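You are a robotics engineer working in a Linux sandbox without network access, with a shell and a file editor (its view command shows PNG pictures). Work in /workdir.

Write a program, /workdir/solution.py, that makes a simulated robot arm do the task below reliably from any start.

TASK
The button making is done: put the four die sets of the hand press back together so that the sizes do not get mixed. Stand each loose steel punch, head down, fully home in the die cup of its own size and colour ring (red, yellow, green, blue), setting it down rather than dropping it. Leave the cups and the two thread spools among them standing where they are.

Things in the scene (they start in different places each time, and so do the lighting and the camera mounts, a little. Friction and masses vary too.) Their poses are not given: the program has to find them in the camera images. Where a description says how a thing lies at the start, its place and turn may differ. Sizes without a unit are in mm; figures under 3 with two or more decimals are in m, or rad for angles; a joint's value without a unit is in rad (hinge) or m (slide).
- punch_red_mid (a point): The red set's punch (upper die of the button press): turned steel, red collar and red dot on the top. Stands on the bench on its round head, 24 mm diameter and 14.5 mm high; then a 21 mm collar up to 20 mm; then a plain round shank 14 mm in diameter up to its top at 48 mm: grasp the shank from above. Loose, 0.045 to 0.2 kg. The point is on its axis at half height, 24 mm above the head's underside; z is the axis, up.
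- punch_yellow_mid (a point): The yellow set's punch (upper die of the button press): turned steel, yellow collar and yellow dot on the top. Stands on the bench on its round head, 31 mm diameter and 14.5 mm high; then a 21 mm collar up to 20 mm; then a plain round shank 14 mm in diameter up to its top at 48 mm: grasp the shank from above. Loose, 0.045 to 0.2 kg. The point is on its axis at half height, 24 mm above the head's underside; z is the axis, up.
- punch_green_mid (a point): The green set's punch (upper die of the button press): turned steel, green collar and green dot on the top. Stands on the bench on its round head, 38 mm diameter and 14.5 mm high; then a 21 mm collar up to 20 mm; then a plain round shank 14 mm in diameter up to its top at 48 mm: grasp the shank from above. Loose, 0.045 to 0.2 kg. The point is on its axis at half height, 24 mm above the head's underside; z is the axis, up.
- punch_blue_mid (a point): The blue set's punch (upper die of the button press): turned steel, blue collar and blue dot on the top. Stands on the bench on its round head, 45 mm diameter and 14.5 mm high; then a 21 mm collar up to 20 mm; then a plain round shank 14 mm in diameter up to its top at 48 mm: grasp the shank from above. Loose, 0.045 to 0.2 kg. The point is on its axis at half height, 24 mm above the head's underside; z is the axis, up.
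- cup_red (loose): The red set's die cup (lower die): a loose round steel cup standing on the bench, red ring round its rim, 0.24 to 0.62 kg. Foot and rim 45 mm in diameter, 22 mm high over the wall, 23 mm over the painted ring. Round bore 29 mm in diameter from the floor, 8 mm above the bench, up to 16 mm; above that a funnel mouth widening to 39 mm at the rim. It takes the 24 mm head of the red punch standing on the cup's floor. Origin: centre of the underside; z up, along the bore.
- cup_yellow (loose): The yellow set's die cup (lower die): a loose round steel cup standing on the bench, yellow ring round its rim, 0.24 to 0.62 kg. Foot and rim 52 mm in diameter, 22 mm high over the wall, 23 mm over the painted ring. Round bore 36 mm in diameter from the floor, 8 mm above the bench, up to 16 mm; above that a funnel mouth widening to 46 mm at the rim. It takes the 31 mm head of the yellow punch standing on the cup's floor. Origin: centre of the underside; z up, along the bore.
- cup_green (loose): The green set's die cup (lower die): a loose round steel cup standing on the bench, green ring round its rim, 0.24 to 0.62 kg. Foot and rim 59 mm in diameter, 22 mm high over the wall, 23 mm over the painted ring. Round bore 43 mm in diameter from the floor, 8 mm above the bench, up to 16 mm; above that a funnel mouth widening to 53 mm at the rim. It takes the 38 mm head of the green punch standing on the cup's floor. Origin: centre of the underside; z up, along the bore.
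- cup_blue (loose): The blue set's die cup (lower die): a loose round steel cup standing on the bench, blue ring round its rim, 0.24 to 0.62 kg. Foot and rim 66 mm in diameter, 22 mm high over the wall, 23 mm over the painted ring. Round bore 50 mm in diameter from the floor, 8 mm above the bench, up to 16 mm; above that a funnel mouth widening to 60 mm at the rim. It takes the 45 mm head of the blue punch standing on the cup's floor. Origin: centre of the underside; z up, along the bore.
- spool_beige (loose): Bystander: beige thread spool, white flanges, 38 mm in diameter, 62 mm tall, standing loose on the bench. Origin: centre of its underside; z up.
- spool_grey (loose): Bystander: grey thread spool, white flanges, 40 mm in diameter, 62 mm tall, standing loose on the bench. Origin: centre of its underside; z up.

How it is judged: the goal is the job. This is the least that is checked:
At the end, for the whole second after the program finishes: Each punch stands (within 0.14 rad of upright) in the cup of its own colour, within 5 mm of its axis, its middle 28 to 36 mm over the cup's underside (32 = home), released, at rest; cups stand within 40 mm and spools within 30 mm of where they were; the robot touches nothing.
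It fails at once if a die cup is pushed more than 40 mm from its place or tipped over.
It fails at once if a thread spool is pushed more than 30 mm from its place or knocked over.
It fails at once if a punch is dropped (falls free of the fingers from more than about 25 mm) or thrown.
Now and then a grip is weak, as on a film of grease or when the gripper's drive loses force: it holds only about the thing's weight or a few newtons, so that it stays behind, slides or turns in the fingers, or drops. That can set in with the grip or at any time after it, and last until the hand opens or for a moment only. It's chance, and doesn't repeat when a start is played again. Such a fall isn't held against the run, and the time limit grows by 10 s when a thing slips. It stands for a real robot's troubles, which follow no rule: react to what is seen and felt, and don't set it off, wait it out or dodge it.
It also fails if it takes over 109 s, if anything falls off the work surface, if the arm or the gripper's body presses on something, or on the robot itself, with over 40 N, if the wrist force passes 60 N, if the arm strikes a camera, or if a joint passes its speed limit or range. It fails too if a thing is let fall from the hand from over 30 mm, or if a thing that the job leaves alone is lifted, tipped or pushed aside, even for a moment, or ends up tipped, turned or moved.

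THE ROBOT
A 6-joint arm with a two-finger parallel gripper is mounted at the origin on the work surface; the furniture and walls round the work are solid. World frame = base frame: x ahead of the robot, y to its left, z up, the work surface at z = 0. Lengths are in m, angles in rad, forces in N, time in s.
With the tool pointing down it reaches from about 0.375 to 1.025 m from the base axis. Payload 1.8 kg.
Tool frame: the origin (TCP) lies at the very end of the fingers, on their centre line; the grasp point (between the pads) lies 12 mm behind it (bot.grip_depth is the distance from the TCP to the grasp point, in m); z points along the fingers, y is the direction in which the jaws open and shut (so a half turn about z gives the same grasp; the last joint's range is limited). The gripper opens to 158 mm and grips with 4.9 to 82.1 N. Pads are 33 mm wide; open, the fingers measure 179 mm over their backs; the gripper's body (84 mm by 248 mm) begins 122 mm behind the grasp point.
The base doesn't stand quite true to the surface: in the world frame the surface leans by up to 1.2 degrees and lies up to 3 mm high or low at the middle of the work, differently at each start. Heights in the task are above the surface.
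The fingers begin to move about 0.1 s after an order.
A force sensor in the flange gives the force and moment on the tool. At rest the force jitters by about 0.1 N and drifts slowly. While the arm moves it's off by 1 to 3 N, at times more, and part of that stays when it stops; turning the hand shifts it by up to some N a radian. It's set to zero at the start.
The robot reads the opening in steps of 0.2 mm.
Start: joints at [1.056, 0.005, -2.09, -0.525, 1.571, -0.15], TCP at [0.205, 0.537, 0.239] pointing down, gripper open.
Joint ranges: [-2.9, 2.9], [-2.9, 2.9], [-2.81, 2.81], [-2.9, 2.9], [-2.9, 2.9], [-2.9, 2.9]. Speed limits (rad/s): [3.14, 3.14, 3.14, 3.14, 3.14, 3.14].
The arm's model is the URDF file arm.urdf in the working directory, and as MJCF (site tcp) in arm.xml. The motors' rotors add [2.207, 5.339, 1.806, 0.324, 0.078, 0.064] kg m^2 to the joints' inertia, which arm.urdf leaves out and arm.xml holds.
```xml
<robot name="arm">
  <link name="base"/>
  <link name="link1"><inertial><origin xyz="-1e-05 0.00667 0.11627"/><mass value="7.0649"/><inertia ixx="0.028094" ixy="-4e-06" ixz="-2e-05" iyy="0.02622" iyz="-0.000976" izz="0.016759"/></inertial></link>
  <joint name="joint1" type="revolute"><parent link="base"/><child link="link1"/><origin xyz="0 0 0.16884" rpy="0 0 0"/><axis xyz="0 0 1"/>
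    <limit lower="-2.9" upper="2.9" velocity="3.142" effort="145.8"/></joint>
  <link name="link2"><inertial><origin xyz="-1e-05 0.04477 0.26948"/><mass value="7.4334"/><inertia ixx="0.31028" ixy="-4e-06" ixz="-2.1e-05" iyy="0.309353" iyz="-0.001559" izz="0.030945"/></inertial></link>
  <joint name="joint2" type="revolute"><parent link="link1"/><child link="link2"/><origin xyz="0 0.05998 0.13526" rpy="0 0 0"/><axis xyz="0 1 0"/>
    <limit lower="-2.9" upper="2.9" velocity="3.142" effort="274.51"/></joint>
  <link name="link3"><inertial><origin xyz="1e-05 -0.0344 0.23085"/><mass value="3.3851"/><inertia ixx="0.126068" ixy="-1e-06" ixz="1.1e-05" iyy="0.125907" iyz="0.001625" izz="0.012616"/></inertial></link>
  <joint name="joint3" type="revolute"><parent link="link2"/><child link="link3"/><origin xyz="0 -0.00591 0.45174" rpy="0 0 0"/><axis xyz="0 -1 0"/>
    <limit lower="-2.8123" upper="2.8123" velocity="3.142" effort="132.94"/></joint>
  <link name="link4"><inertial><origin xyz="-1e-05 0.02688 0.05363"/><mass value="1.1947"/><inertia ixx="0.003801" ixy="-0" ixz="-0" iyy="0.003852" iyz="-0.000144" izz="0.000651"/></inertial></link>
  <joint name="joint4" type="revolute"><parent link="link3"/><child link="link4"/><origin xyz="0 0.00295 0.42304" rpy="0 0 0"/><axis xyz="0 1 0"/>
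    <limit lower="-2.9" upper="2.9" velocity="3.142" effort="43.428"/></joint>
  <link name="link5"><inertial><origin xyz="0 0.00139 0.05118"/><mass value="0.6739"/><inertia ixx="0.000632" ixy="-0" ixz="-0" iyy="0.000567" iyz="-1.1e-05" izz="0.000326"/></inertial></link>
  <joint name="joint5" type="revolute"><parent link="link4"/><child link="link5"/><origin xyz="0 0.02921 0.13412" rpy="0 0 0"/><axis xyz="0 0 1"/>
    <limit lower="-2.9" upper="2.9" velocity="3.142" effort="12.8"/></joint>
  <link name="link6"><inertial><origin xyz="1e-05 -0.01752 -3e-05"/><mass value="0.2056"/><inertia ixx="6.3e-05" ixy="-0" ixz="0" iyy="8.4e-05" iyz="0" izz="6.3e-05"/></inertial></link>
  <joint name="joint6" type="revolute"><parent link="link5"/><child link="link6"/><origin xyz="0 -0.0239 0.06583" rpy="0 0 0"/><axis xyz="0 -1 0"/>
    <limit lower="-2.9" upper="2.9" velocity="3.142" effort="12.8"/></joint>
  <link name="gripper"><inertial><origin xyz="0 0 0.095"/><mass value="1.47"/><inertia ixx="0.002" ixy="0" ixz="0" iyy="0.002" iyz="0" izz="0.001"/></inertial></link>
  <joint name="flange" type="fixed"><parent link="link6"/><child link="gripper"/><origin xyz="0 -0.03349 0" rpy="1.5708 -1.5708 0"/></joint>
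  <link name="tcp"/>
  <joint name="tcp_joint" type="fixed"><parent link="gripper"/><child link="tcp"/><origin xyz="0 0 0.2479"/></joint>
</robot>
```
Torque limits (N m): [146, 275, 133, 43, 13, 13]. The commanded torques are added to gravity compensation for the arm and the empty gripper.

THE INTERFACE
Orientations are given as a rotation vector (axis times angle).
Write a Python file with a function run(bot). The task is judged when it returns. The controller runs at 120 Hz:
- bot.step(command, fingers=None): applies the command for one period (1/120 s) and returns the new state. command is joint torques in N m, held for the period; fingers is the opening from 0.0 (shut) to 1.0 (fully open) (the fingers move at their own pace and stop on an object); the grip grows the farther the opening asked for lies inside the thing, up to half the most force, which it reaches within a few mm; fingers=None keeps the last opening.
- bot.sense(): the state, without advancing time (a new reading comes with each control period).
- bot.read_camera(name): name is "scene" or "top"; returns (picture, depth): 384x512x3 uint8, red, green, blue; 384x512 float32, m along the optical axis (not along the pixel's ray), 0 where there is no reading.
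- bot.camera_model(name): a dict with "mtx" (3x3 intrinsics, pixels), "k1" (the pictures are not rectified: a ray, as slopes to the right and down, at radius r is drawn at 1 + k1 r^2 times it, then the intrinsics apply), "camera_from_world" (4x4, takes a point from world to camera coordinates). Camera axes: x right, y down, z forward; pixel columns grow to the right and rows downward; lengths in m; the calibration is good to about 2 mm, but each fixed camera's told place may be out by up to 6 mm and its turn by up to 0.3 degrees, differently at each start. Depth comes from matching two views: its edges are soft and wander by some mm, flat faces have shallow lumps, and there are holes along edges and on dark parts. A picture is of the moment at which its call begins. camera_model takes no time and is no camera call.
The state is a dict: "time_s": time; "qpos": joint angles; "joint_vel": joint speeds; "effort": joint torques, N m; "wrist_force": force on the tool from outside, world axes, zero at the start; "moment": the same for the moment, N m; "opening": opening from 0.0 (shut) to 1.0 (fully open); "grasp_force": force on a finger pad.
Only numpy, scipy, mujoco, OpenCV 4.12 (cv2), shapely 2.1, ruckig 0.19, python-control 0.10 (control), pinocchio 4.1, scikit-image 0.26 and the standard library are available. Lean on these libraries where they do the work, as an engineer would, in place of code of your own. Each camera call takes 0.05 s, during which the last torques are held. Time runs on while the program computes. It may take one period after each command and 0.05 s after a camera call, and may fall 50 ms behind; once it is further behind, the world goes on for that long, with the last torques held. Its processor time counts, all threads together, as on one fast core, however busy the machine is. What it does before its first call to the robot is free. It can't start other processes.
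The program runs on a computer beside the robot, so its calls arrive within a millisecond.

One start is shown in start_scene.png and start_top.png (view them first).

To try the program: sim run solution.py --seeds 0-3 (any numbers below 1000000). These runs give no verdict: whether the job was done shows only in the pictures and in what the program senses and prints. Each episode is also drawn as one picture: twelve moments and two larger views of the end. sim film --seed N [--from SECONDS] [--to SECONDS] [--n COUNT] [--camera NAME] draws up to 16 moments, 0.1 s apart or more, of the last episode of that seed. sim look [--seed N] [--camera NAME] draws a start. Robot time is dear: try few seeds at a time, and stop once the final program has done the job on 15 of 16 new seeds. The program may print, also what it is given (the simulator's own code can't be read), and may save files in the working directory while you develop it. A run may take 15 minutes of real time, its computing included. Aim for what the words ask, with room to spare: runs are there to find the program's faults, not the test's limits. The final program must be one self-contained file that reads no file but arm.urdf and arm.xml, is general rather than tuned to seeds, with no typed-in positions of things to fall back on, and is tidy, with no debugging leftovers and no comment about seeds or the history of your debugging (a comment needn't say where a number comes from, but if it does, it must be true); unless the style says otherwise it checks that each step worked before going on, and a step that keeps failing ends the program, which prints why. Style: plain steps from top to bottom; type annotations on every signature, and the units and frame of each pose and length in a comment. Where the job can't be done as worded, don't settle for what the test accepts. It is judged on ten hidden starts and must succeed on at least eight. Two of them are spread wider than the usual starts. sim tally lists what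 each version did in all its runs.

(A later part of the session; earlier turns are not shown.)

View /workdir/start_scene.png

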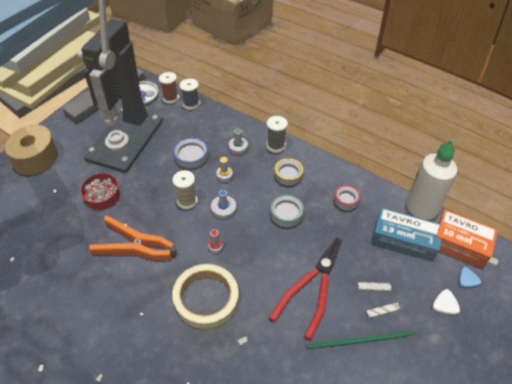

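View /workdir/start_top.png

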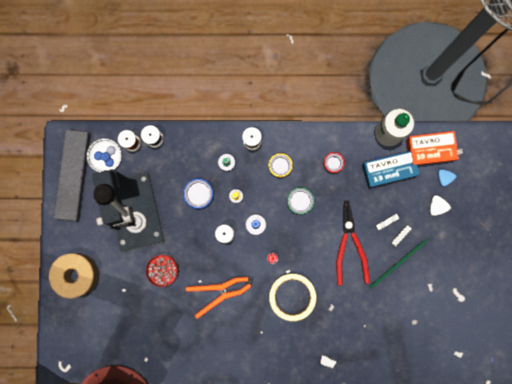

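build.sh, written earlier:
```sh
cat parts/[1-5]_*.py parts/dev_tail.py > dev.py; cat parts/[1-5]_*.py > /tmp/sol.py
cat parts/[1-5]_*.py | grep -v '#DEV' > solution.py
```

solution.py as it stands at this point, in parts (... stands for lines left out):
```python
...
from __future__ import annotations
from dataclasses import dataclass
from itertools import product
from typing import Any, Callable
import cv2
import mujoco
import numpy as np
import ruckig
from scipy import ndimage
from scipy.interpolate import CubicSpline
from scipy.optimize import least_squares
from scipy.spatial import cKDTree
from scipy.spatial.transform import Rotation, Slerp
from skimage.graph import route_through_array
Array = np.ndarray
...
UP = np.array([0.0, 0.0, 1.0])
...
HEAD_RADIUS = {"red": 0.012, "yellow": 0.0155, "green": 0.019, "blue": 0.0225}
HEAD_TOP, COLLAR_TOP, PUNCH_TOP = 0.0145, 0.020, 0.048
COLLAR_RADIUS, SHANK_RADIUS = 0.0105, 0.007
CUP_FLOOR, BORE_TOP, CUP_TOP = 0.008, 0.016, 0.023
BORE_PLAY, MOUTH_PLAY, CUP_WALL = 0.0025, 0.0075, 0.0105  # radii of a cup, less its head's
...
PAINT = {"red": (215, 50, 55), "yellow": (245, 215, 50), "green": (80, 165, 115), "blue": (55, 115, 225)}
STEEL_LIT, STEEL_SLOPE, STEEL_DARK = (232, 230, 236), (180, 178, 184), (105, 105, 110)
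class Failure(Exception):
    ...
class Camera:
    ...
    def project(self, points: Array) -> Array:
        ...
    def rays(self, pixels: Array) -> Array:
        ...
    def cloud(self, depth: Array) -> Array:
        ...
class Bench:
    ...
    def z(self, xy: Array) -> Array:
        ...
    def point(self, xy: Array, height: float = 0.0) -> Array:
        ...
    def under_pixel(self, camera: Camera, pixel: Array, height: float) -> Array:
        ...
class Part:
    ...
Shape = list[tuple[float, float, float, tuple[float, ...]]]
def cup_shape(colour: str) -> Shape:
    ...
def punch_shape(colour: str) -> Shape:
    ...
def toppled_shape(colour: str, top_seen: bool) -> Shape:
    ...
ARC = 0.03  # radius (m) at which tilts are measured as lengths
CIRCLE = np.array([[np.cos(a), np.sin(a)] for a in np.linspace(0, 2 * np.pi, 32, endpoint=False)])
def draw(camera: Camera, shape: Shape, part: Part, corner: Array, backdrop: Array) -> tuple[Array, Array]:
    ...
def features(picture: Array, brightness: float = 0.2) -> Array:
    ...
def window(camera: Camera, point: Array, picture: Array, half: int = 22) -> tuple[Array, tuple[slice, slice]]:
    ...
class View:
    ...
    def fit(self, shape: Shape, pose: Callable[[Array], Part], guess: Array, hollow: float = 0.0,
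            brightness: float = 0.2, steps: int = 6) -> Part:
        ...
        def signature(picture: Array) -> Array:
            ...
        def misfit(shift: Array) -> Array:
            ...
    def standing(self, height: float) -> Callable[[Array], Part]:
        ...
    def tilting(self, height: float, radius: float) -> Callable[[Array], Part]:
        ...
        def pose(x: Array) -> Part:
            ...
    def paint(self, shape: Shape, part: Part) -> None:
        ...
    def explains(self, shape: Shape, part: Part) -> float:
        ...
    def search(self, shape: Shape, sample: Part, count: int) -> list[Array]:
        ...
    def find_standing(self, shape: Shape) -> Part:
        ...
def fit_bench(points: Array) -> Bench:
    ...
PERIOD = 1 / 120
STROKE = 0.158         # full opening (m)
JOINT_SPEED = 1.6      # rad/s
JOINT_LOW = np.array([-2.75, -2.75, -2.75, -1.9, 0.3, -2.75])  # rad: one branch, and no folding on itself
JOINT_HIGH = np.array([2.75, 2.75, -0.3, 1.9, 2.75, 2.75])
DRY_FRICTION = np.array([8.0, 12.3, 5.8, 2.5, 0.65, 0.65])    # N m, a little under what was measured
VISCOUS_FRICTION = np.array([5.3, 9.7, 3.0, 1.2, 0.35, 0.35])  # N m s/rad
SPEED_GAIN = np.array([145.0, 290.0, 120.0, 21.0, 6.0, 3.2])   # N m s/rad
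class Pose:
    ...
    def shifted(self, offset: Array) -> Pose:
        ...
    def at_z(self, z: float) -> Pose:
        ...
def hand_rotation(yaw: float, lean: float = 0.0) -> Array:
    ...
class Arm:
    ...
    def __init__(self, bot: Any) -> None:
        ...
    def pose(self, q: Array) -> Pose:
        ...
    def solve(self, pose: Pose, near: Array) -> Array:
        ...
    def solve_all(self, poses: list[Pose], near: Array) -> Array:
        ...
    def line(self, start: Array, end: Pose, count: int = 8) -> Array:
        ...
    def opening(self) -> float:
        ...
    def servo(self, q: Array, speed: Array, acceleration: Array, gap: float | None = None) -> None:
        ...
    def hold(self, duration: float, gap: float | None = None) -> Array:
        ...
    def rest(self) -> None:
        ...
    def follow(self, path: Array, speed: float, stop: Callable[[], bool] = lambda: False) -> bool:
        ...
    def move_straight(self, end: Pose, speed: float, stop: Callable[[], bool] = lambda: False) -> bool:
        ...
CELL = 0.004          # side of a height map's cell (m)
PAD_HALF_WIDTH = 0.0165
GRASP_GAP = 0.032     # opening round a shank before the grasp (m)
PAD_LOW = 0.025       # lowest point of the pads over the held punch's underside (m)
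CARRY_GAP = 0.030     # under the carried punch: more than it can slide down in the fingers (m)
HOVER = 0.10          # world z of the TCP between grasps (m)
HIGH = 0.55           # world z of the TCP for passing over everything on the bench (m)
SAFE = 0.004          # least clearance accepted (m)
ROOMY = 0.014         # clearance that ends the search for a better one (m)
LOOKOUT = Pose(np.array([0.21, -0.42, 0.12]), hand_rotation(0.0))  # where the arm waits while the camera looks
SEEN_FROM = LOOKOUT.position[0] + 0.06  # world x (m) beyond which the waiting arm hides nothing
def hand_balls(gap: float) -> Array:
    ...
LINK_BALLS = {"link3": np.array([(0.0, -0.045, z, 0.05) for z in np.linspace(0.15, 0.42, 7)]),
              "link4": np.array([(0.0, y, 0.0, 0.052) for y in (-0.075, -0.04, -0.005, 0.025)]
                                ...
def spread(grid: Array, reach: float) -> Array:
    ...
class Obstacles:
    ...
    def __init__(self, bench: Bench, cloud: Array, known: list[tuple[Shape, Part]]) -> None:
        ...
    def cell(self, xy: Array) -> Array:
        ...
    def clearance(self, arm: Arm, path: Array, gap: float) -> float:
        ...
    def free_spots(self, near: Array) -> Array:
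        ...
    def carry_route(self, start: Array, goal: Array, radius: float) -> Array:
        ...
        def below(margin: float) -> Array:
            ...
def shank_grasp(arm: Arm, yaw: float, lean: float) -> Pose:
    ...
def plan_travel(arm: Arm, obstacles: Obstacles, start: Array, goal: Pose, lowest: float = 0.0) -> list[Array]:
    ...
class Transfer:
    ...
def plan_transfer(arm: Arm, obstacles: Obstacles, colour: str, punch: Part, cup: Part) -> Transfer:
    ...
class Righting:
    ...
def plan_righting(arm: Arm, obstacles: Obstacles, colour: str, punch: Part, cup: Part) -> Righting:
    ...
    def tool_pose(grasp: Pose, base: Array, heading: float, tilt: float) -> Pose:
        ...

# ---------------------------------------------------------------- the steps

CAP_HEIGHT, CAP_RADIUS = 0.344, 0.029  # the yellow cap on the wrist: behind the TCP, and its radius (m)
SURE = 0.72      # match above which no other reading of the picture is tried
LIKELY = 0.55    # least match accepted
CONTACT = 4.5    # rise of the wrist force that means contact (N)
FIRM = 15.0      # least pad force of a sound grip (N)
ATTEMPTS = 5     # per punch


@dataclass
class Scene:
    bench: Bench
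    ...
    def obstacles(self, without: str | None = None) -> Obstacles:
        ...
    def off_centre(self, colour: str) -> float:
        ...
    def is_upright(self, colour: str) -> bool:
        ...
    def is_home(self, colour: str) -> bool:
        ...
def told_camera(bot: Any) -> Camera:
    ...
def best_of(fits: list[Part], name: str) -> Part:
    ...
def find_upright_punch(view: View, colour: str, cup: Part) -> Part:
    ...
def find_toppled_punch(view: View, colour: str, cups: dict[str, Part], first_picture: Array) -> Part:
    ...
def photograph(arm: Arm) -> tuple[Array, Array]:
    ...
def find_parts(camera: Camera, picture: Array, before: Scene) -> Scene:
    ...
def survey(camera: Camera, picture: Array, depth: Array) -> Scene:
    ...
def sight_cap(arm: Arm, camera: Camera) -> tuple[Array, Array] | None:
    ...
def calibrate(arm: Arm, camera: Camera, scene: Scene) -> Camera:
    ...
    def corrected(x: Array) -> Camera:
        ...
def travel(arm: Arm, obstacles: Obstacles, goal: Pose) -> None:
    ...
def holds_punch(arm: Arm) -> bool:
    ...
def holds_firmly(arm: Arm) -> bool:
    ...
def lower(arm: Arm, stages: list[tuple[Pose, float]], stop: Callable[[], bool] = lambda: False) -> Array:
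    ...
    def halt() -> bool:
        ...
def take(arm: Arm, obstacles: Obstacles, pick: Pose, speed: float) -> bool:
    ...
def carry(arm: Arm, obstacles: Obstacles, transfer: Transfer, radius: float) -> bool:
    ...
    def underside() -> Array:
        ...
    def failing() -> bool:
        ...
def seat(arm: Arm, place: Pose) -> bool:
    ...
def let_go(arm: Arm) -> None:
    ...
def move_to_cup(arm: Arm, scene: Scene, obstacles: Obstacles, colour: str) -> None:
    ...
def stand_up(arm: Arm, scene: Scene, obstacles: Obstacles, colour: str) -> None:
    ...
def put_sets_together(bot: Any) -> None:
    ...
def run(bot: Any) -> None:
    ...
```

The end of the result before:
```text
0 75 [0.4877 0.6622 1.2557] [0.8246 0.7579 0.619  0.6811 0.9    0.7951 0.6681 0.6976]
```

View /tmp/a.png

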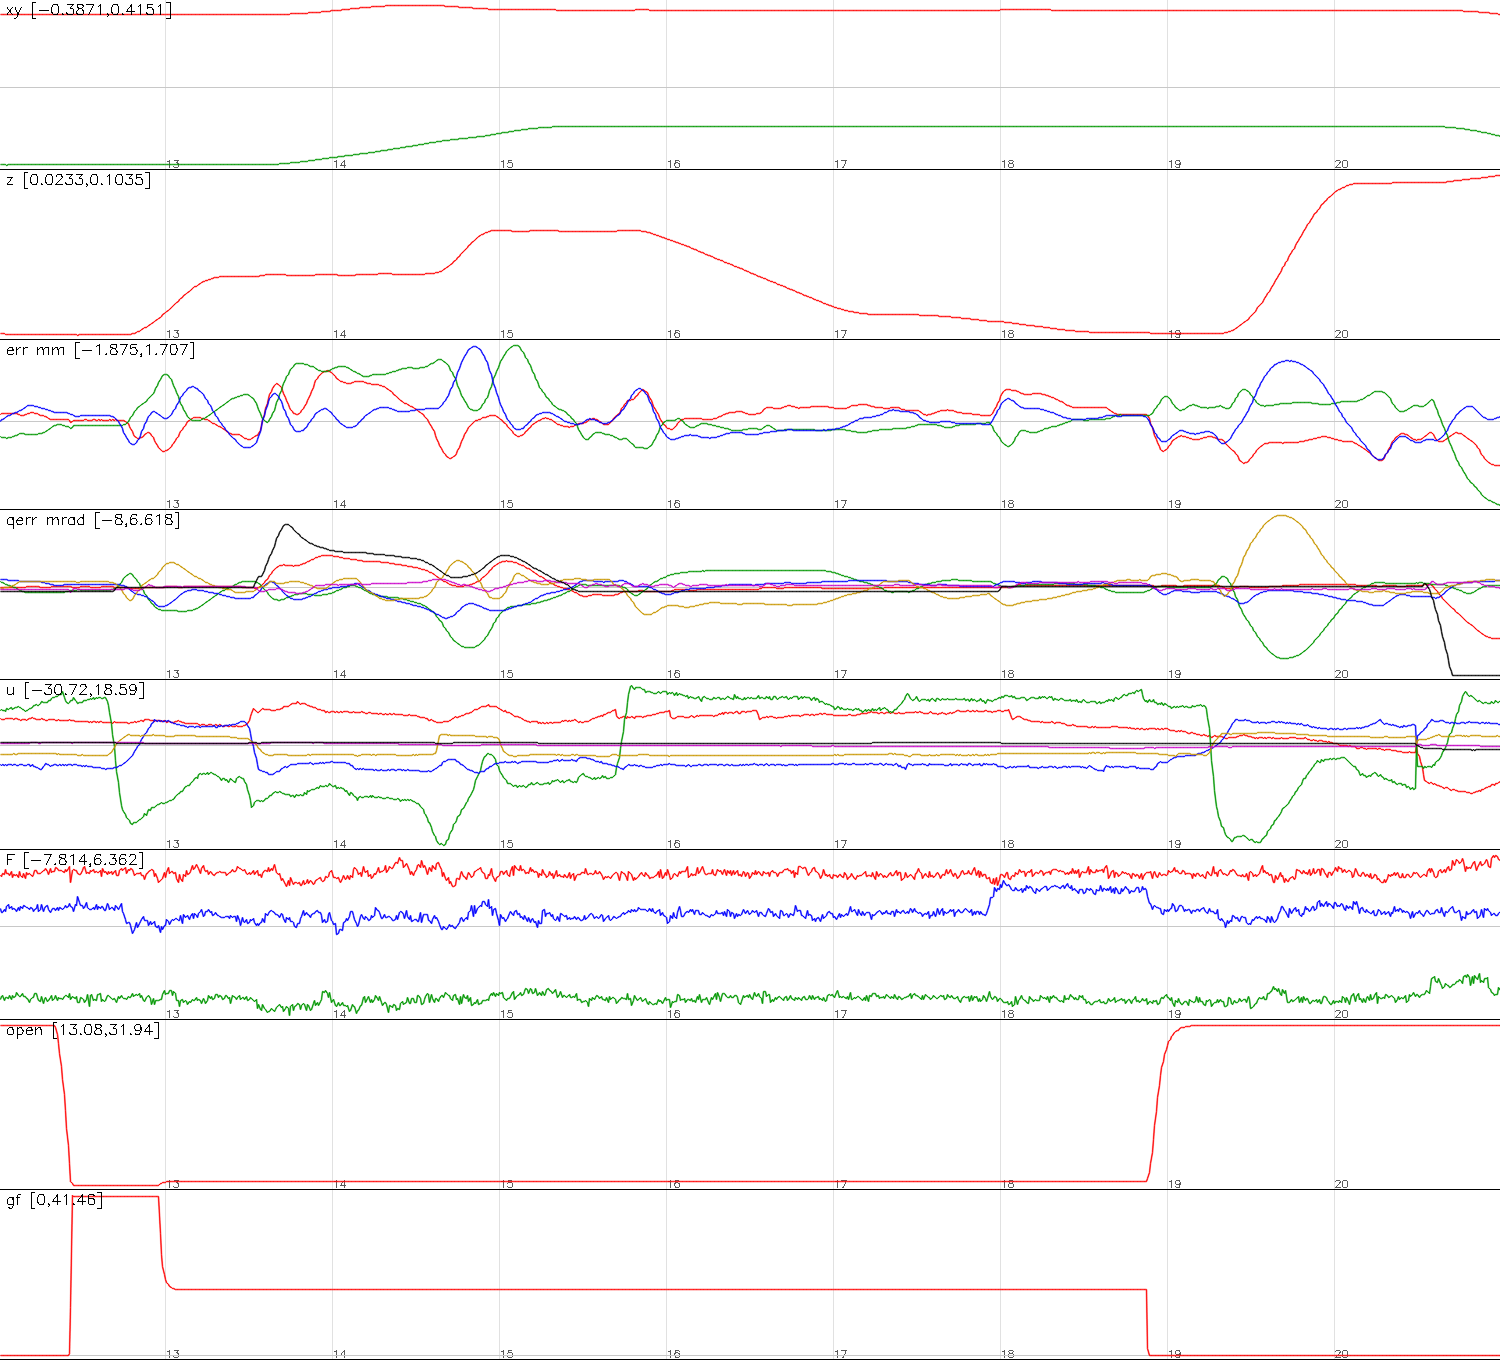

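```bash
cd /workdir; sed -i 's/FIRM = 15.0      # least pad force of a sound grip (N)/FIRM = 30.0      # least pad force of a sound grip, which gives about 41 (N)/' parts/5_main.py; sh build.sh; sed -n '/^# -* planning/,$p' solution.py; awk 'length>120{print FILENAME": "FNR": "length}' solution.py; python3 -m pyflakes solution.py
```

```text
# ---------------------------------------------------------------- planning

CELL = 0.004          # side of a height map's cell (m)
PAD_HALF_WIDTH = 0.0165
GRASP_GAP = 0.032     # opening round a shank before the grasp (m)
PAD_LOW = 0.025       # lowest point of the pads over the held punch's underside (m)
CARRY_GAP = 0.030     # under the carried punch: more than it can slide down in the fingers (m)
HOVER = 0.10          # world z of the TCP between grasps (m)
HIGH = 0.55           # world z of the TCP for passing over everything on the bench (m)
SAFE = 0.004          # least clearance accepted (m)
ROOMY = 0.014         # clearance that ends the search for a better one (m)
LOOKOUT = Pose(np.array([0.21, -0.42, 0.12]), hand_rotation(0.0))  # where the arm waits while the camera looks
SEEN_FROM = LOOKOUT.position[0] + 0.06  # world x (m) beyond which the waiting arm hides nothing


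def hand_balls(gap: float) -> Array:
    """Balls (x, y, z, radius; m, tool frame) that cover the hand at an opening (m)."""
    balls = [(x, side * (gap / 2 + 0.005 + 0.05 * back), -back, 0.007 + 0.06 * back)
             for x in (-0.011, 0.011) for side in (-1, 1) for back in np.arange(0.007, 0.13, 0.014)]
    balls += [(0.0, y, z, 0.039) for y in np.linspace(-0.102, 0.102, 7) for z in (-0.156, -0.19, -0.225)]
    return np.array(balls + [(-0.04, 0.0, -0.15, 0.026), (0.0, 0.0, -0.28, 0.038), (0.0, 0.0, -0.325, 0.04)])


# Balls (x, y, z, radius; m, the link's frame) that cover the forearm and the wrist.
LINK_BALLS = {"link3": np.array([(0.0, -0.045, z, 0.05) for z in np.linspace(0.15, 0.42, 7)]),
              "link4": np.array([(0.0, y, 0.0, 0.052) for y in (-0.075, -0.04, -0.005, 0.025)]
                                + [(0.0, 0.029, z, 0.037) for z in np.linspace(0.04, 0.2, 7)])}


def spread(grid: Array, reach: float) -> Array:
    """The greatest value within some reach (m) of each cell."""
    size = 2 * round(reach / CELL) + 1
    return cv2.dilate(grid.astype(np.float32), cv2.getStructuringElement(cv2.MORPH_ELLIPSE, (size, size)))


class Obstacles:
    """What stands on the bench, as columns: parts from their known sizes, the rest from depth."""

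    def __init__(self, bench: Bench, cloud: Array, known: list[tuple[Shape, Part]]) -> None:
        """`cloud` has rows of world x, y and height over the bench (m)."""
        self.bench = bench
        self.origin = cloud[:, :2].min(axis=0)  # world xy of cell (0, 0), m
        cells = self.cell(cloud)
        heights = np.full(cells.max(axis=0) + 1, -1.0)
        np.maximum.at(heights, tuple(cells.T), cloud[:, 2])
        self.unseen = heights < -0.5
        heights[heights < 0.007] = 0.0  # lumps in the depth
        centres = self.origin + CELL * np.moveaxis(np.indices(heights.shape), 0, -1)
        for shape, part in known:
            for radius, _, high, _ in shape:
                top = part.base + high * part.axis
                inside = np.linalg.norm(centres - top[:2], axis=-1) < radius + CELL / 4
                rise = radius * np.linalg.norm(part.axis[:2])
                heights[inside] = np.maximum(heights[inside], top[2] + rise - bench.z(top))
        self.heights = heights
        tops = np.c_[centres[heights > 0], heights[heights > 0]]
        points = np.vstack([tops[tops[:, 2] > drop] - drop * UP for drop in np.arange(0, heights.max(), 0.01)])
        self.tree = cKDTree(points + bench.z(points)[:, None] * UP, balanced_tree=False)

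    def cell(self, xy: Array) -> Array:
        return np.round((xy[..., :2] - self.origin) / CELL).astype(int)

    def clearance(self, arm: Arm, path: Array, gap: float) -> float:
        """Least distance (m) between robot and obstacles along joint angles, at an opening (m)."""
        if np.isnan(path).any():
            return -1.0
        hand, balls = hand_balls(gap), []
        for q in path:
            tool = arm.pose(q)
            balls.append(np.c_[tool.position + hand[:, :3] @ tool.rotation.T, hand[:, 3]])
            for name, local in LINK_BALLS.items():
                link = arm.data.body(name)
                balls.append(np.c_[link.xpos + local[:, :3] @ link.xmat.reshape(3, 3).T, local[:, 3]])
        centres, radii = np.vstack(balls)[:, :3], np.vstack(balls)[:, 3]
        distances = np.minimum(self.tree.query(centres, distance_upper_bound=0.08)[0], 0.08)
        over_bench = np.where(radii > 0.02, centres[:, 2] - self.bench.z(centres), 1.0)  # the fingers may touch it
        return float(np.min(np.minimum(distances, over_bench) - radii))

    def free_spots(self, near: Array) -> Array:
        """World xy (m) of places with bare bench all round, the nearest to a world point first."""
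        room = ndimage.distance_transform_edt((self.heights == 0) & ~ndimage.binary_opening(self.unseen)) * CELL
        spots = self.origin + 6 * CELL * np.argwhere(room[::6, ::6] > 0.05)
        spots = spots[spots[:, 0] > SEEN_FROM + 0.04]
        return spots[np.argsort(np.linalg.norm(spots - near[:2], axis=1))]

    def carry_route(self, start: Array, goal: Array, radius: float) -> Array:
        """World points (m) for the underside of a head of some radius (m), between two places.

        The route keeps low and goes round things where it can.
        """
        def below(margin: float) -> Array:
            """Height (m) to be cleared by the head, or by the fingers above it."""
            return np.maximum(spread(self.heights, radius + margin), spread(self.heights, 0.026 + margin) - 0.045)

        cost = 1 + 200 * below(0.014) + 5 * spread(self.unseen, 0.02) + 3 * spread(self.heights > 0.2, 0.08)
        cells = route_through_array(cost, tuple(self.cell(start)), tuple(self.cell(goal)))[0]
        xy = np.vstack([[start[:2]] * 12, self.origin + CELL * np.array(cells), [goal[:2]] * 12])
        xy = ndimage.gaussian_filter1d(xy, 3, axis=0, mode="nearest")
        along = np.r_[0, np.cumsum(np.linalg.norm(np.diff(xy, axis=0), axis=1))]
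        stations = np.linspace(0, along[-1], max(9, round(along[-1] / CELL)))
        xy = np.c_[np.interp(stations, along, xy[:, 0]), np.interp(stations, along, xy[:, 1])]
        profile = below(0.008)[tuple(self.cell(xy).T)]
        profile = ndimage.gaussian_filter1d(ndimage.maximum_filter1d(profile, 11), 3, mode="nearest")
        return np.c_[xy, self.bench.z(xy) + profile + CARRY_GAP]


def shank_grasp(arm: Arm, yaw: float, lean: float) -> Pose:
    """A tool pose on the shank, in the punch's frame: origin at its underside, z along its axis (m)."""
    rotation, depth = hand_rotation(yaw, lean), arm.bot.grip_depth
    height = PAD_LOW + depth * np.cos(lean) + PAD_HALF_WIDTH * abs(np.sin(lean))
    return Pose(height * UP + depth * rotation[:, 2], rotation)


def plan_travel(arm: Arm, obstacles: Obstacles, start: Array, goal: Pose, lowest: float = 0.0) -> list[Array]:
    """Legs of joint angles: up to at least world z `lowest` (m), across, and down to the goal. [] if none."""
    here = arm.pose(start)
    for z in (lowest, lowest + 0.14, lowest + 0.2, 0.4, HIGH):
        rise = arm.line(start, here.at_z(max(z, here.position[2])))
        over = arm.solve(goal.at_z(max(z, goal.position[2])), rise[-1])
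        across, drop = np.linspace(rise[-1], over, 24), arm.line(over, goal)
        if (obstacles.clearance(arm, across[2:-2], GRASP_GAP) > ROOMY
                and obstacles.clearance(arm, np.vstack([rise[2:], across, drop]), GRASP_GAP) > SAFE):
            return [leg for leg in (rise, across, drop) if np.abs(leg[-1] - leg[0]).max() > 1e-4]
    return []


@dataclass
class Transfer:
    grasp: Pose   # in the punch's frame
    pick: Pose
    carry: Array  # joint angles from the lifted punch to over the cup
    place: Pose   # with the punch on the cup's floor


def plan_transfer(arm: Arm, obstacles: Obstacles, colour: str, punch: Part, cup: Part) -> Transfer:
    """Choose a turn and lean of the hand that keep the robot clear all the way from punch to cup."""
    route = obstacles.carry_route(punch.base, cup.base, HEAD_RADIUS[colour])
    best, best_score = None, -np.inf
    for lean in (0.0, 0.2, -0.2, 0.4, -0.4, 0.6, -0.6):
        for yaw in np.linspace(-np.pi, np.pi, 16, endpoint=False):
            grasp = shank_grasp(arm, yaw, lean)
            pick, place = grasp.shifted(punch.base), grasp.shifted(cup.base + CUP_FLOOR * UP)
            ends = arm.solve_all([pick, place], arm.target)
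            effort = 0.005 * abs(lean) + 0.001 * abs(ends[0, 5] - arm.target[5])
            if obstacles.clearance(arm, ends, GRASP_GAP) < SAFE or 1.3 * ROOMY - effort < best_score:
                continue
            # The fingers always come close to the cup's rim, so room is compared from just above it.
            above = arm.solve(place.shifted(0.012 * UP), ends[1])
            upright = np.vstack([arm.line(ends[0], pick.at_z(HOVER), 4), arm.line(above, place.at_z(HOVER), 4)])
            carry = arm.solve_all([grasp.shifted(point) for point in route[::4]], ends[0])
            room = min(obstacles.clearance(arm, upright, GRASP_GAP), obstacles.clearance(arm, carry, 2 * SHANK_RADIUS))
            score = min(room, 1.3 * ROOMY) - effort
            if room > SAFE and np.ptp(carry[:, 5]) < np.pi and score > best_score:
                best, best_score = Transfer(grasp, pick, carry, place), score
        if best_score > ROOMY:
            break
    if best is None:
        raise Failure(f"no way to move the {colour} punch keeps the arm clear of the things round it")
    best.carry = arm.solve_all([best.grasp.shifted(point) for point in route], best.carry[0])
    return best


@dataclass
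class Righting:
    pick: Pose
    legs: list[Array]  # joint angles from the pick to just over the place
    place: Pose        # with the head's edge on the bench


def plan_righting(arm: Arm, obstacles: Obstacles, colour: str, punch: Part, cup: Part) -> Righting:
    """Plan to take a tilted punch by the shank and turn it far enough to settle on its head on bare bench."""
    def tool_pose(grasp: Pose, base: Array, heading: float, tilt: float) -> Pose:
        turn = Rotation.from_euler("ZY", [heading, tilt]).as_matrix()
        return Pose(base + turn @ grasp.position, turn @ grasp.rotation)

    heading, tilt = np.arctan2(punch.axis[1], punch.axis[0]), np.arccos(punch.axis[2])
    left = max(0.0, tilt - 1.3)  # tilt at release: the hand can't lean any further over the bench
    overhang = HEAD_RADIUS[colour] * max(0.0, -punch.axis[2])  # of the head over a shank that points down (m)
    spots = obstacles.free_spots(cup.base)[:20]
    # At the pick the hand leans toward the shank's end and, if it must, rolls about the shank.
    for roll, lean in product((0.0, 0.2, -0.2, 0.4, -0.4), (0.17, 0.4, 0.0, 0.7)):
        grasps = [shank_grasp(arm, roll, tilt - lean).shifted(overhang * UP),
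                  shank_grasp(arm, roll + np.pi, lean - tilt).shifted(overhang * UP)]
        picks = [tool_pose(grasp, punch.base, heading, tilt) for grasp in grasps]
        starts = [arm.solve(pick.shifted(0.025 * UP), arm.target) for pick in picks]
        usable = [i for i in (0, 1) if obstacles.clearance(arm, starts[i][None], GRASP_GAP) > SAFE]
        for spot, i, turn in product(spots, usable, np.linspace(-np.pi, np.pi, 12, endpoint=False)):
            base = obstacles.bench.point(spot, HEAD_RADIUS[colour] * np.sin(left))
            place = tool_pose(grasps[i], base, turn, left)
            if obstacles.clearance(arm, arm.solve(place, starts[i])[None], GRASP_GAP) > ROOMY:
                legs = plan_travel(arm, obstacles, starts[i], place.shifted(0.02 * UP), lowest=0.14)
                if legs:
                    return Righting(picks[i], legs, place)
    raise Failure(f"the {colour} punch has toppled where the hand can't stand it up again")


# ---------------------------------------------------------------- the steps

CAP_HEIGHT, CAP_RADIUS = 0.344, 0.029  # the yellow cap on the wrist: behind the TCP, and its radius (m)
SURE = 0.72      # match above which no other reading of the picture is tried
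LIKELY = 0.55    # least match accepted
CONTACT = 4.5    # rise of the wrist force that means contact (N)
FIRM = 30.0      # least pad force of a sound grip, which gives about 41 (N)
ATTEMPTS = 5     # per punch


@dataclass
class Scene:
    bench: Bench
    picture: Array  # from the top camera, at the start
    clutter: Array  # all but the cups and punches: rows of world x, y and height over the bench (m)
    cups: dict[str, Part]
    punches: dict[str, Part]

    def obstacles(self, without: str | None = None) -> Obstacles:
        """Everything on the bench, except the punch of one colour."""
        known = [(cup_shape(colour), cup) for colour, cup in self.cups.items()]
        known += [(punch_shape(colour), punch) for colour, punch in self.punches.items() if colour != without]
        return Obstacles(self.bench, self.clutter, known)

    def off_centre(self, colour: str) -> float:
        """Distance (m) of a punch's middle from its cup's axis."""
        punch = self.punches[colour]
        return float(np.linalg.norm((punch.base + PUNCH_TOP / 2 * punch.axis - self.cups[colour].base)[:2]))

    def is_upright(self, colour: str) -> bool:
        return self.punches[colour].axis[2] > np.cos(0.13)

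    def is_home(self, colour: str) -> bool:
        return self.is_upright(colour) and self.off_centre(colour) < BORE_PLAY + 0.0015


def told_camera(bot: Any) -> Camera:
    model = bot.camera_model("top")
    world_from_camera = np.linalg.inv(model["camera_from_world"])
    return Camera(np.array(model["mtx"]), model["k1"], world_from_camera[:3, :3], world_from_camera[:3, 3])


def best_of(fits: list[Part], name: str) -> Part:
    best = max(fits, key=lambda part: part.match)
    if best.match < LIKELY:
        raise Failure(f"{name} can't be found")
    return best


def find_upright_punch(view: View, colour: str, cup: Part) -> Part:
    """The best fit of a punch with its head down: in its cup, on the cup's rim, or on the bench."""
    shape, radius = punch_shape(colour), HEAD_RADIUS[colour]
    inside = view.fit(shape, view.tilting(CUP_FLOOR, radius), np.r_[cup.base[:2], 0.0, 0.0])
    if inside.match > SURE:
        return inside
    punch = view.find_standing(shape)
    if np.linalg.norm(punch.base - cup.base) < 2 * radius + CUP_WALL - 0.005:
        punch = view.fit(shape, view.standing(CUP_TOP), punch.base[:2])
    return max(inside, punch, key=lambda part: part.match)


def find_toppled_punch(view: View, colour: str, cups: dict[str, Part], first_picture: Array) -> Part:
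    """The best fit of a punch on its side: in a cup, or where the bench has become brighter."""
    radius = HEAD_RADIUS[colour]
    gained = (view.picture - np.maximum(first_picture, view.backdrop)).min(axis=-1)
    columns, rows = np.meshgrid(*map(np.arange, gained.shape[::-1]))
    rays = view.camera.rays(np.stack([columns, rows], axis=-1))
    gained[view.camera.centre[0] - rays[..., 0] / rays[..., 2] * view.camera.centre[2] < SEEN_FROM] = 0
    pixel = cv2.minMaxLoc(cv2.GaussianBlur(np.clip(gained - 20, 0, 60), (0, 0), 5))[3]
    spot = view.bench.under_pixel(view.camera, np.array(pixel), radius)
    nearest_cup = min(cups.values(), key=lambda cup: np.linalg.norm(cup.base[:2] - spot))
    lying = np.pi / 2 + np.arctan2(radius - SHANK_RADIUS, PUNCH_TOP - HEAD_TOP)  # on head and shank's end
    fits = []
    for height, tilt, middle, behind in ((0.0, lying, spot, 0.017), (CUP_FLOOR, 1.3, nearest_cup.base[:2], 0.002)):
        for heading in CIRCLE[::2]:
            pose, guess = view.tilting(height, radius), np.r_[middle - behind * heading, ARC * tilt * heading]
            start = pose(guess)
            shape = toppled_shape(colour, start.axis @ (view.camera.centre - start.base) > 0)
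            punch = view.fit(shape, pose, guess, brightness=0.5, steps=9)
            fits.append((view.explains(shape, punch), punch))
    return max(fits, key=lambda fit: fit[0])[1]


def photograph(arm: Arm) -> tuple[Array, Array]:
    """The top camera's picture and depth (m), each the mean of three."""
    arm.rest()
    pictures, depths = map(np.array, zip(*[arm.bot.read_camera("top") for _ in range(3)]))
    return pictures.mean(axis=0, dtype=np.float32), depths.sum(axis=0) / np.maximum(np.sum(depths > 0, axis=0), 1)


def find_parts(camera: Camera, picture: Array, before: Scene) -> Scene:
    """Find the cups, first where they were before, and then the punches."""
    bare = before.clutter[np.abs(before.clutter[:, 2]) < 0.004][::50]
    pixels = np.round(camera.project(np.c_[bare[:, :2], before.bench.z(bare)])).astype(int)
    pixels = np.clip(pixels, 0, np.array(picture.shape[1::-1]) - 1)
    bench_colour = np.median(picture[pixels[:, 1], pixels[:, 0]], axis=0)
    view = View(camera, before.bench, picture, np.zeros_like(picture) + bench_colour)

    cups = {}
    for colour, radius in HEAD_RADIUS.items():
        shape, fits = cup_shape(colour), []
        if before.cups:
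            fits.append(view.fit(shape, view.standing(0.0), before.cups[colour].base[:2], hollow=radius + BORE_PLAY))
        if not fits or fits[0].match < SURE:
            fits.append(view.find_standing(shape))
        cups[colour] = best_of(fits, f"the {colour} cup")
    for colour, cup in cups.items():
        view.paint(cup_shape(colour), cup)

    punches = {colour: find_upright_punch(view, colour, cup) for colour, cup in cups.items()}
    for colour, punch in sorted(punches.items(), key=lambda item: -item[1].match):
        if punch.match > SURE:
            view.paint(punch_shape(colour), punch)
        else:
            toppled = [find_toppled_punch(view, colour, cups, before.picture)] if before.punches else []
            punches[colour] = best_of([punch, *toppled], f"the {colour} punch")
    return Scene(before.bench, before.picture, before.clutter, cups, punches)


def survey(camera: Camera, picture: Array, depth: Array) -> Scene:
    """Find the bench, the parts and the clutter in a picture and depth (m) that the arm isn't in."""
    points = camera.cloud(depth)
    sensed = fit_bench(points)
    cloud = np.c_[points[:, :2], points[:, 2] - sensed.z(points)]
    cloud = cloud[cloud[:, 2] > -0.015]
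    # Depth gives the bench's lean, but its level is known better: about zero under the camera.
    middle = sensed.under_pixel(camera, camera.matrix[:2, 2], 0.0)
    scene = find_parts(camera, picture, Scene(Bench(sensed.slope, -middle @ sensed.slope), picture, cloud, {}, {}))
    for colour, radius in HEAD_RADIUS.items():
        for part, reach in ((scene.cups[colour], radius + CUP_WALL), (scene.punches[colour], radius)):
            near = np.linalg.norm(cloud[:, :2] - part.base[:2], axis=1) < reach + 0.01
            cloud[near & (cloud[:, 2] < PUNCH_TOP + 0.004), 2] = 0.0
    return Scene(scene.bench, picture, cloud, scene.cups, scene.punches)


def sight_cap(arm: Arm, camera: Camera) -> tuple[Array, Array] | None:
    """The wrist cap's centre as a world point (m) and as the pixel it is seen at, if it is seen."""
    arm.rest()
    picture = arm.bot.read_camera("top")[0].astype(np.float32)
    tool = arm.pose(arm.bot.sense()["qpos"])
    point = tool.position - CAP_HEIGHT * tool.rotation[:, 2]
    red, green, blue = np.moveaxis(picture, -1, 0)
    yellow = (green - blue - 0.25 * np.abs(red - 1.3 * green)) / (red + 40)
    centre = camera.project(point)
    radius = CAP_RADIUS * camera.matrix[0, 0] / ((point - camera.centre) @ camera.rotation[:, 2])
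    spokes = np.array([[np.cos(a), np.sin(a)] for a in np.linspace(0, 2 * np.pi, 72, endpoint=False)])
    for _ in range(2):
        reach = np.linspace(0.2, 1.9, 200) * radius
        samples = centre + spokes[:, None] * reach[:, None]
        values = ndimage.map_coordinates(yellow, [samples[..., 1], samples[..., 0]], order=1)
        level = np.median(values[:, :20])
        edge = samples[np.arange(len(spokes)), np.argmax(values < level / 2, axis=1)]
        fit = least_squares(lambda x: np.linalg.norm(edge - x[:2], axis=1) - x[2], np.r_[edge.mean(axis=0), radius],
                            loss="cauchy", f_scale=0.3)
        centre = fit.x[:2]
    if level < 0.2 or abs(fit.x[2] / radius - 1) > 0.15 or np.mean(np.abs(fit.fun) < 0.7) < 0.5:
        return None
    return point, centre


def calibrate(arm: Arm, camera: Camera, scene: Scene) -> Camera:
    """Show the wrist cap to the top camera, high up and over the work, and correct the camera's pose."""
    arm.move_straight(arm.pose(arm.target).at_z(HIGH), 0.5)
    obstacles = scene.obstacles()
    places = np.array([part.base[:2] for part in [*scene.cups.values(), *scene.punches.values()]])
    low, high = places.min(axis=0), places.max(axis=0)
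    spots = [np.r_[camera.centre[:2], HIGH]]
    spots += [np.r_[x, y, HOVER + 0.06] for x, y in ((high[0], high[1] - 0.04), (high[0], low[1]), (low[0], low[1]))]
    sightings = []
    for spot in spots:
        arm.rest()
        legs = plan_travel(arm, obstacles, arm.target, Pose(spot, hand_rotation(-np.pi / 2)))
        for leg in legs:
            arm.follow(leg, 0.7)
        sighting = sight_cap(arm, camera) if legs else None
        if sighting:
            sightings.append(sighting)
    if len(sightings) < 2:
        raise Failure("the top camera doesn't see the wrist cap, so it can't be calibrated")
    points, pixels = map(np.array, zip(*sightings))

    def corrected(x: Array) -> Camera:
        return Camera(camera.matrix, camera.k1, Rotation.from_rotvec(x[:3]).as_matrix() @ camera.rotation,
                      camera.centre + x[3:])

    spread = np.repeat([0.003, 0.004], 3)  # expected error of the told turn (rad) and place (m)
    fit = least_squares(lambda x: np.r_[(corrected(x).project(points) - pixels).ravel() / 0.25, x / spread],
                        np.zeros(6), x_scale=spread)
    return corrected(fit.x)


def travel(arm: Arm, obstacles: Obstacles, goal: Pose) -> None:
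    """Take the empty hand to a pose."""
    legs = plan_travel(arm, obstacles, arm.target, goal)
    if not legs:
        raise Failure(f"no free way for the hand to {goal.position.round(3)}")
    for leg in legs:
        arm.follow(leg, 0.5)


def holds_punch(arm: Arm) -> bool:
    return abs(arm.opening() - 2 * SHANK_RADIUS) < 0.004


def holds_firmly(arm: Arm) -> bool:
    return holds_punch(arm) and arm.state["grasp_force"] > FIRM


def lower(arm: Arm, stages: list[tuple[Pose, float]], stop: Callable[[], bool] = lambda: False) -> Array:
    """Go down through poses, each at its speed (m/s), until something is touched or `stop` says so.

    Return the contact force (N, world), after taking the strain out of the arm again.
    """
    zero = arm.hold(0.15)

    def halt() -> bool:
        return arm.state["wrist_force"][2] - zero[2] > CONTACT or stop()

    for pose, speed in stages:
        for blips_left in (2, 1, 0):
            if arm.move_straight(pose, speed, halt):
                break
            force = arm.hold(0.1) - zero
            if force[2] > CONTACT / 2 or stop() or not blips_left:  # a blip doesn't last once the arm stands still
                arm.move_straight(arm.pose(arm.target).at_z(arm.pose(arm.state["qpos"]).position[2] + 0.0003), 0.01)
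                return force
    return np.zeros(3)


def take(arm: Arm, obstacles: Obstacles, pick: Pose, speed: float) -> bool:
    """Bring the fingers down round the shank, the last part at some speed (m/s), and shut them."""
    travel(arm, obstacles, pick.at_z(HOVER))
    arm.move_straight(pick.shifted(0.03 * UP), 0.2)
    lower(arm, [(pick, speed)])
    if arm.pose(arm.target).position[2] > pick.position[2] + 0.02:
        return False
    arm.hold(0.05)
    arm.hold(0.4, gap=0.0)
    return holds_firmly(arm)


def carry(arm: Arm, obstacles: Obstacles, transfer: Transfer, radius: float) -> bool:
    """Lift a punch with a head of some radius (m) and take it to over its cup.

    If the grip fades over bare bench, put the punch down there and return False.
    """
    bare = spread(obstacles.heights, radius + 0.012) == 0

    def underside() -> Array:
        return arm.pose(arm.target).position - transfer.grasp.position

    def failing() -> bool:
        return not holds_punch(arm) or (not holds_firmly(arm) and bare[tuple(obstacles.cell(underside()))])

    if arm.move_straight(arm.pose(transfer.carry[0]), 0.1, failing) and arm.follow(transfer.carry, 0.14, failing):
        return True
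    if holds_punch(arm):
        down = transfer.grasp.shifted(obstacles.bench.point(underside(), -0.004))
        lower(arm, [(down, 0.035)], lambda: not holds_punch(arm))
    return False


def seat(arm: Arm, place: Pose) -> bool:
    """Lower the punch until the cup's floor takes it, giving way sideways if it meets the funnel."""
    for _ in range(5):
        stages = [(place.shifted(0.003 * UP), 0.035), (place.shifted(-0.006 * UP), 0.01)]
        force = lower(arm, stages, lambda: not holds_punch(arm))
        here, sideways = arm.pose(arm.target), np.linalg.norm(force[:2])
        on_funnel = here.position[2] > place.position[2] + 0.005 and sideways > max(1.5, 0.35 * force[2])
        if not (on_funnel and holds_punch(arm)):
            break
        nudge = np.r_[0.002 * force[:2] / sideways, 0.0]
        place = place.shifted(nudge)
        arm.move_straight(here.shifted(nudge + 0.002 * UP), 0.03)
    return holds_punch(arm)


def let_go(arm: Arm) -> None:
    """Open the fingers and draw them straight up."""
    arm.hold(0.45, gap=GRASP_GAP)
    for _ in range(10):
        if arm.opening() > GRASP_GAP - 0.004:
            here = arm.pose(arm.target)
            arm.move_straight(here.at_z(max(HOVER, here.position[2] + 0.01)), 0.15)
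            return
        arm.hold(0.2)
    raise Failure("the fingers don't open")


def move_to_cup(arm: Arm, scene: Scene, obstacles: Obstacles, colour: str) -> None:
    """One try at taking an upright punch to its cup."""
    transfer = plan_transfer(arm, obstacles, colour, scene.punches[colour], scene.cups[colour])
    if not take(arm, obstacles, transfer.pick, 0.06):
        print(f"no firm grip on the {colour} punch")
    elif not (carry(arm, obstacles, transfer, HEAD_RADIUS[colour]) and seat(arm, transfer.place)):
        print(f"lost the grip on the {colour} punch")
    let_go(arm)


def stand_up(arm: Arm, scene: Scene, obstacles: Obstacles, colour: str) -> None:
    """One try at standing a toppled punch on the bench."""
    print(f"standing the {colour} punch up")
    righting = plan_righting(arm, obstacles, colour, scene.punches[colour], scene.cups[colour])
    if take(arm, obstacles, righting.pick, 0.02):
        arm.move_straight(arm.pose(righting.legs[0][0]), 0.1)
        if all(arm.follow(leg, 0.3, lambda: not holds_punch(arm)) for leg in righting.legs):
            lower(arm, [(righting.place.shifted(-0.01 * UP), 0.02)])
    let_go(arm)


def put_sets_together(bot: Any) -> None:
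    arm = Arm(bot)
    arm.hold(PERIOD, gap=GRASP_GAP)

    # 1. Get a first idea of the bench.
    camera = told_camera(bot)
    picture, depth = photograph(arm)
    scene = survey(camera, picture, depth)

    # 2. Calibrate the camera against the arm, and read the same picture anew.
    camera = calibrate(arm, camera, scene)
    scene = survey(camera, picture, depth)

    # 3. Move one punch at a time and look after each move, until all are seen to be home.
    tries = dict.fromkeys(HEAD_RADIUS, 0)
    while loose := [colour for colour in HEAD_RADIUS if not scene.is_home(colour)]:
        colour = min(loose, key=scene.is_upright)  # a toppled one first
        if tries[colour] == ATTEMPTS:
            raise Failure(f"the {colour} punch isn't home after {ATTEMPTS} tries")
        tries[colour] += 1
        obstacles = scene.obstacles(without=colour)
        if scene.is_upright(colour):
            move_to_cup(arm, scene, obstacles, colour)
        else:
            stand_up(arm, scene, obstacles, colour)
        arm.rest()
        travel(arm, obstacles, LOOKOUT)
        scene = find_parts(camera, photograph(arm)[0], scene)


def run(bot: Any) -> None:
    try:
        put_sets_together(bot)
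        print("all four punches are home")
    except Failure as failure:
        print(f"stopped: {failure}")
```

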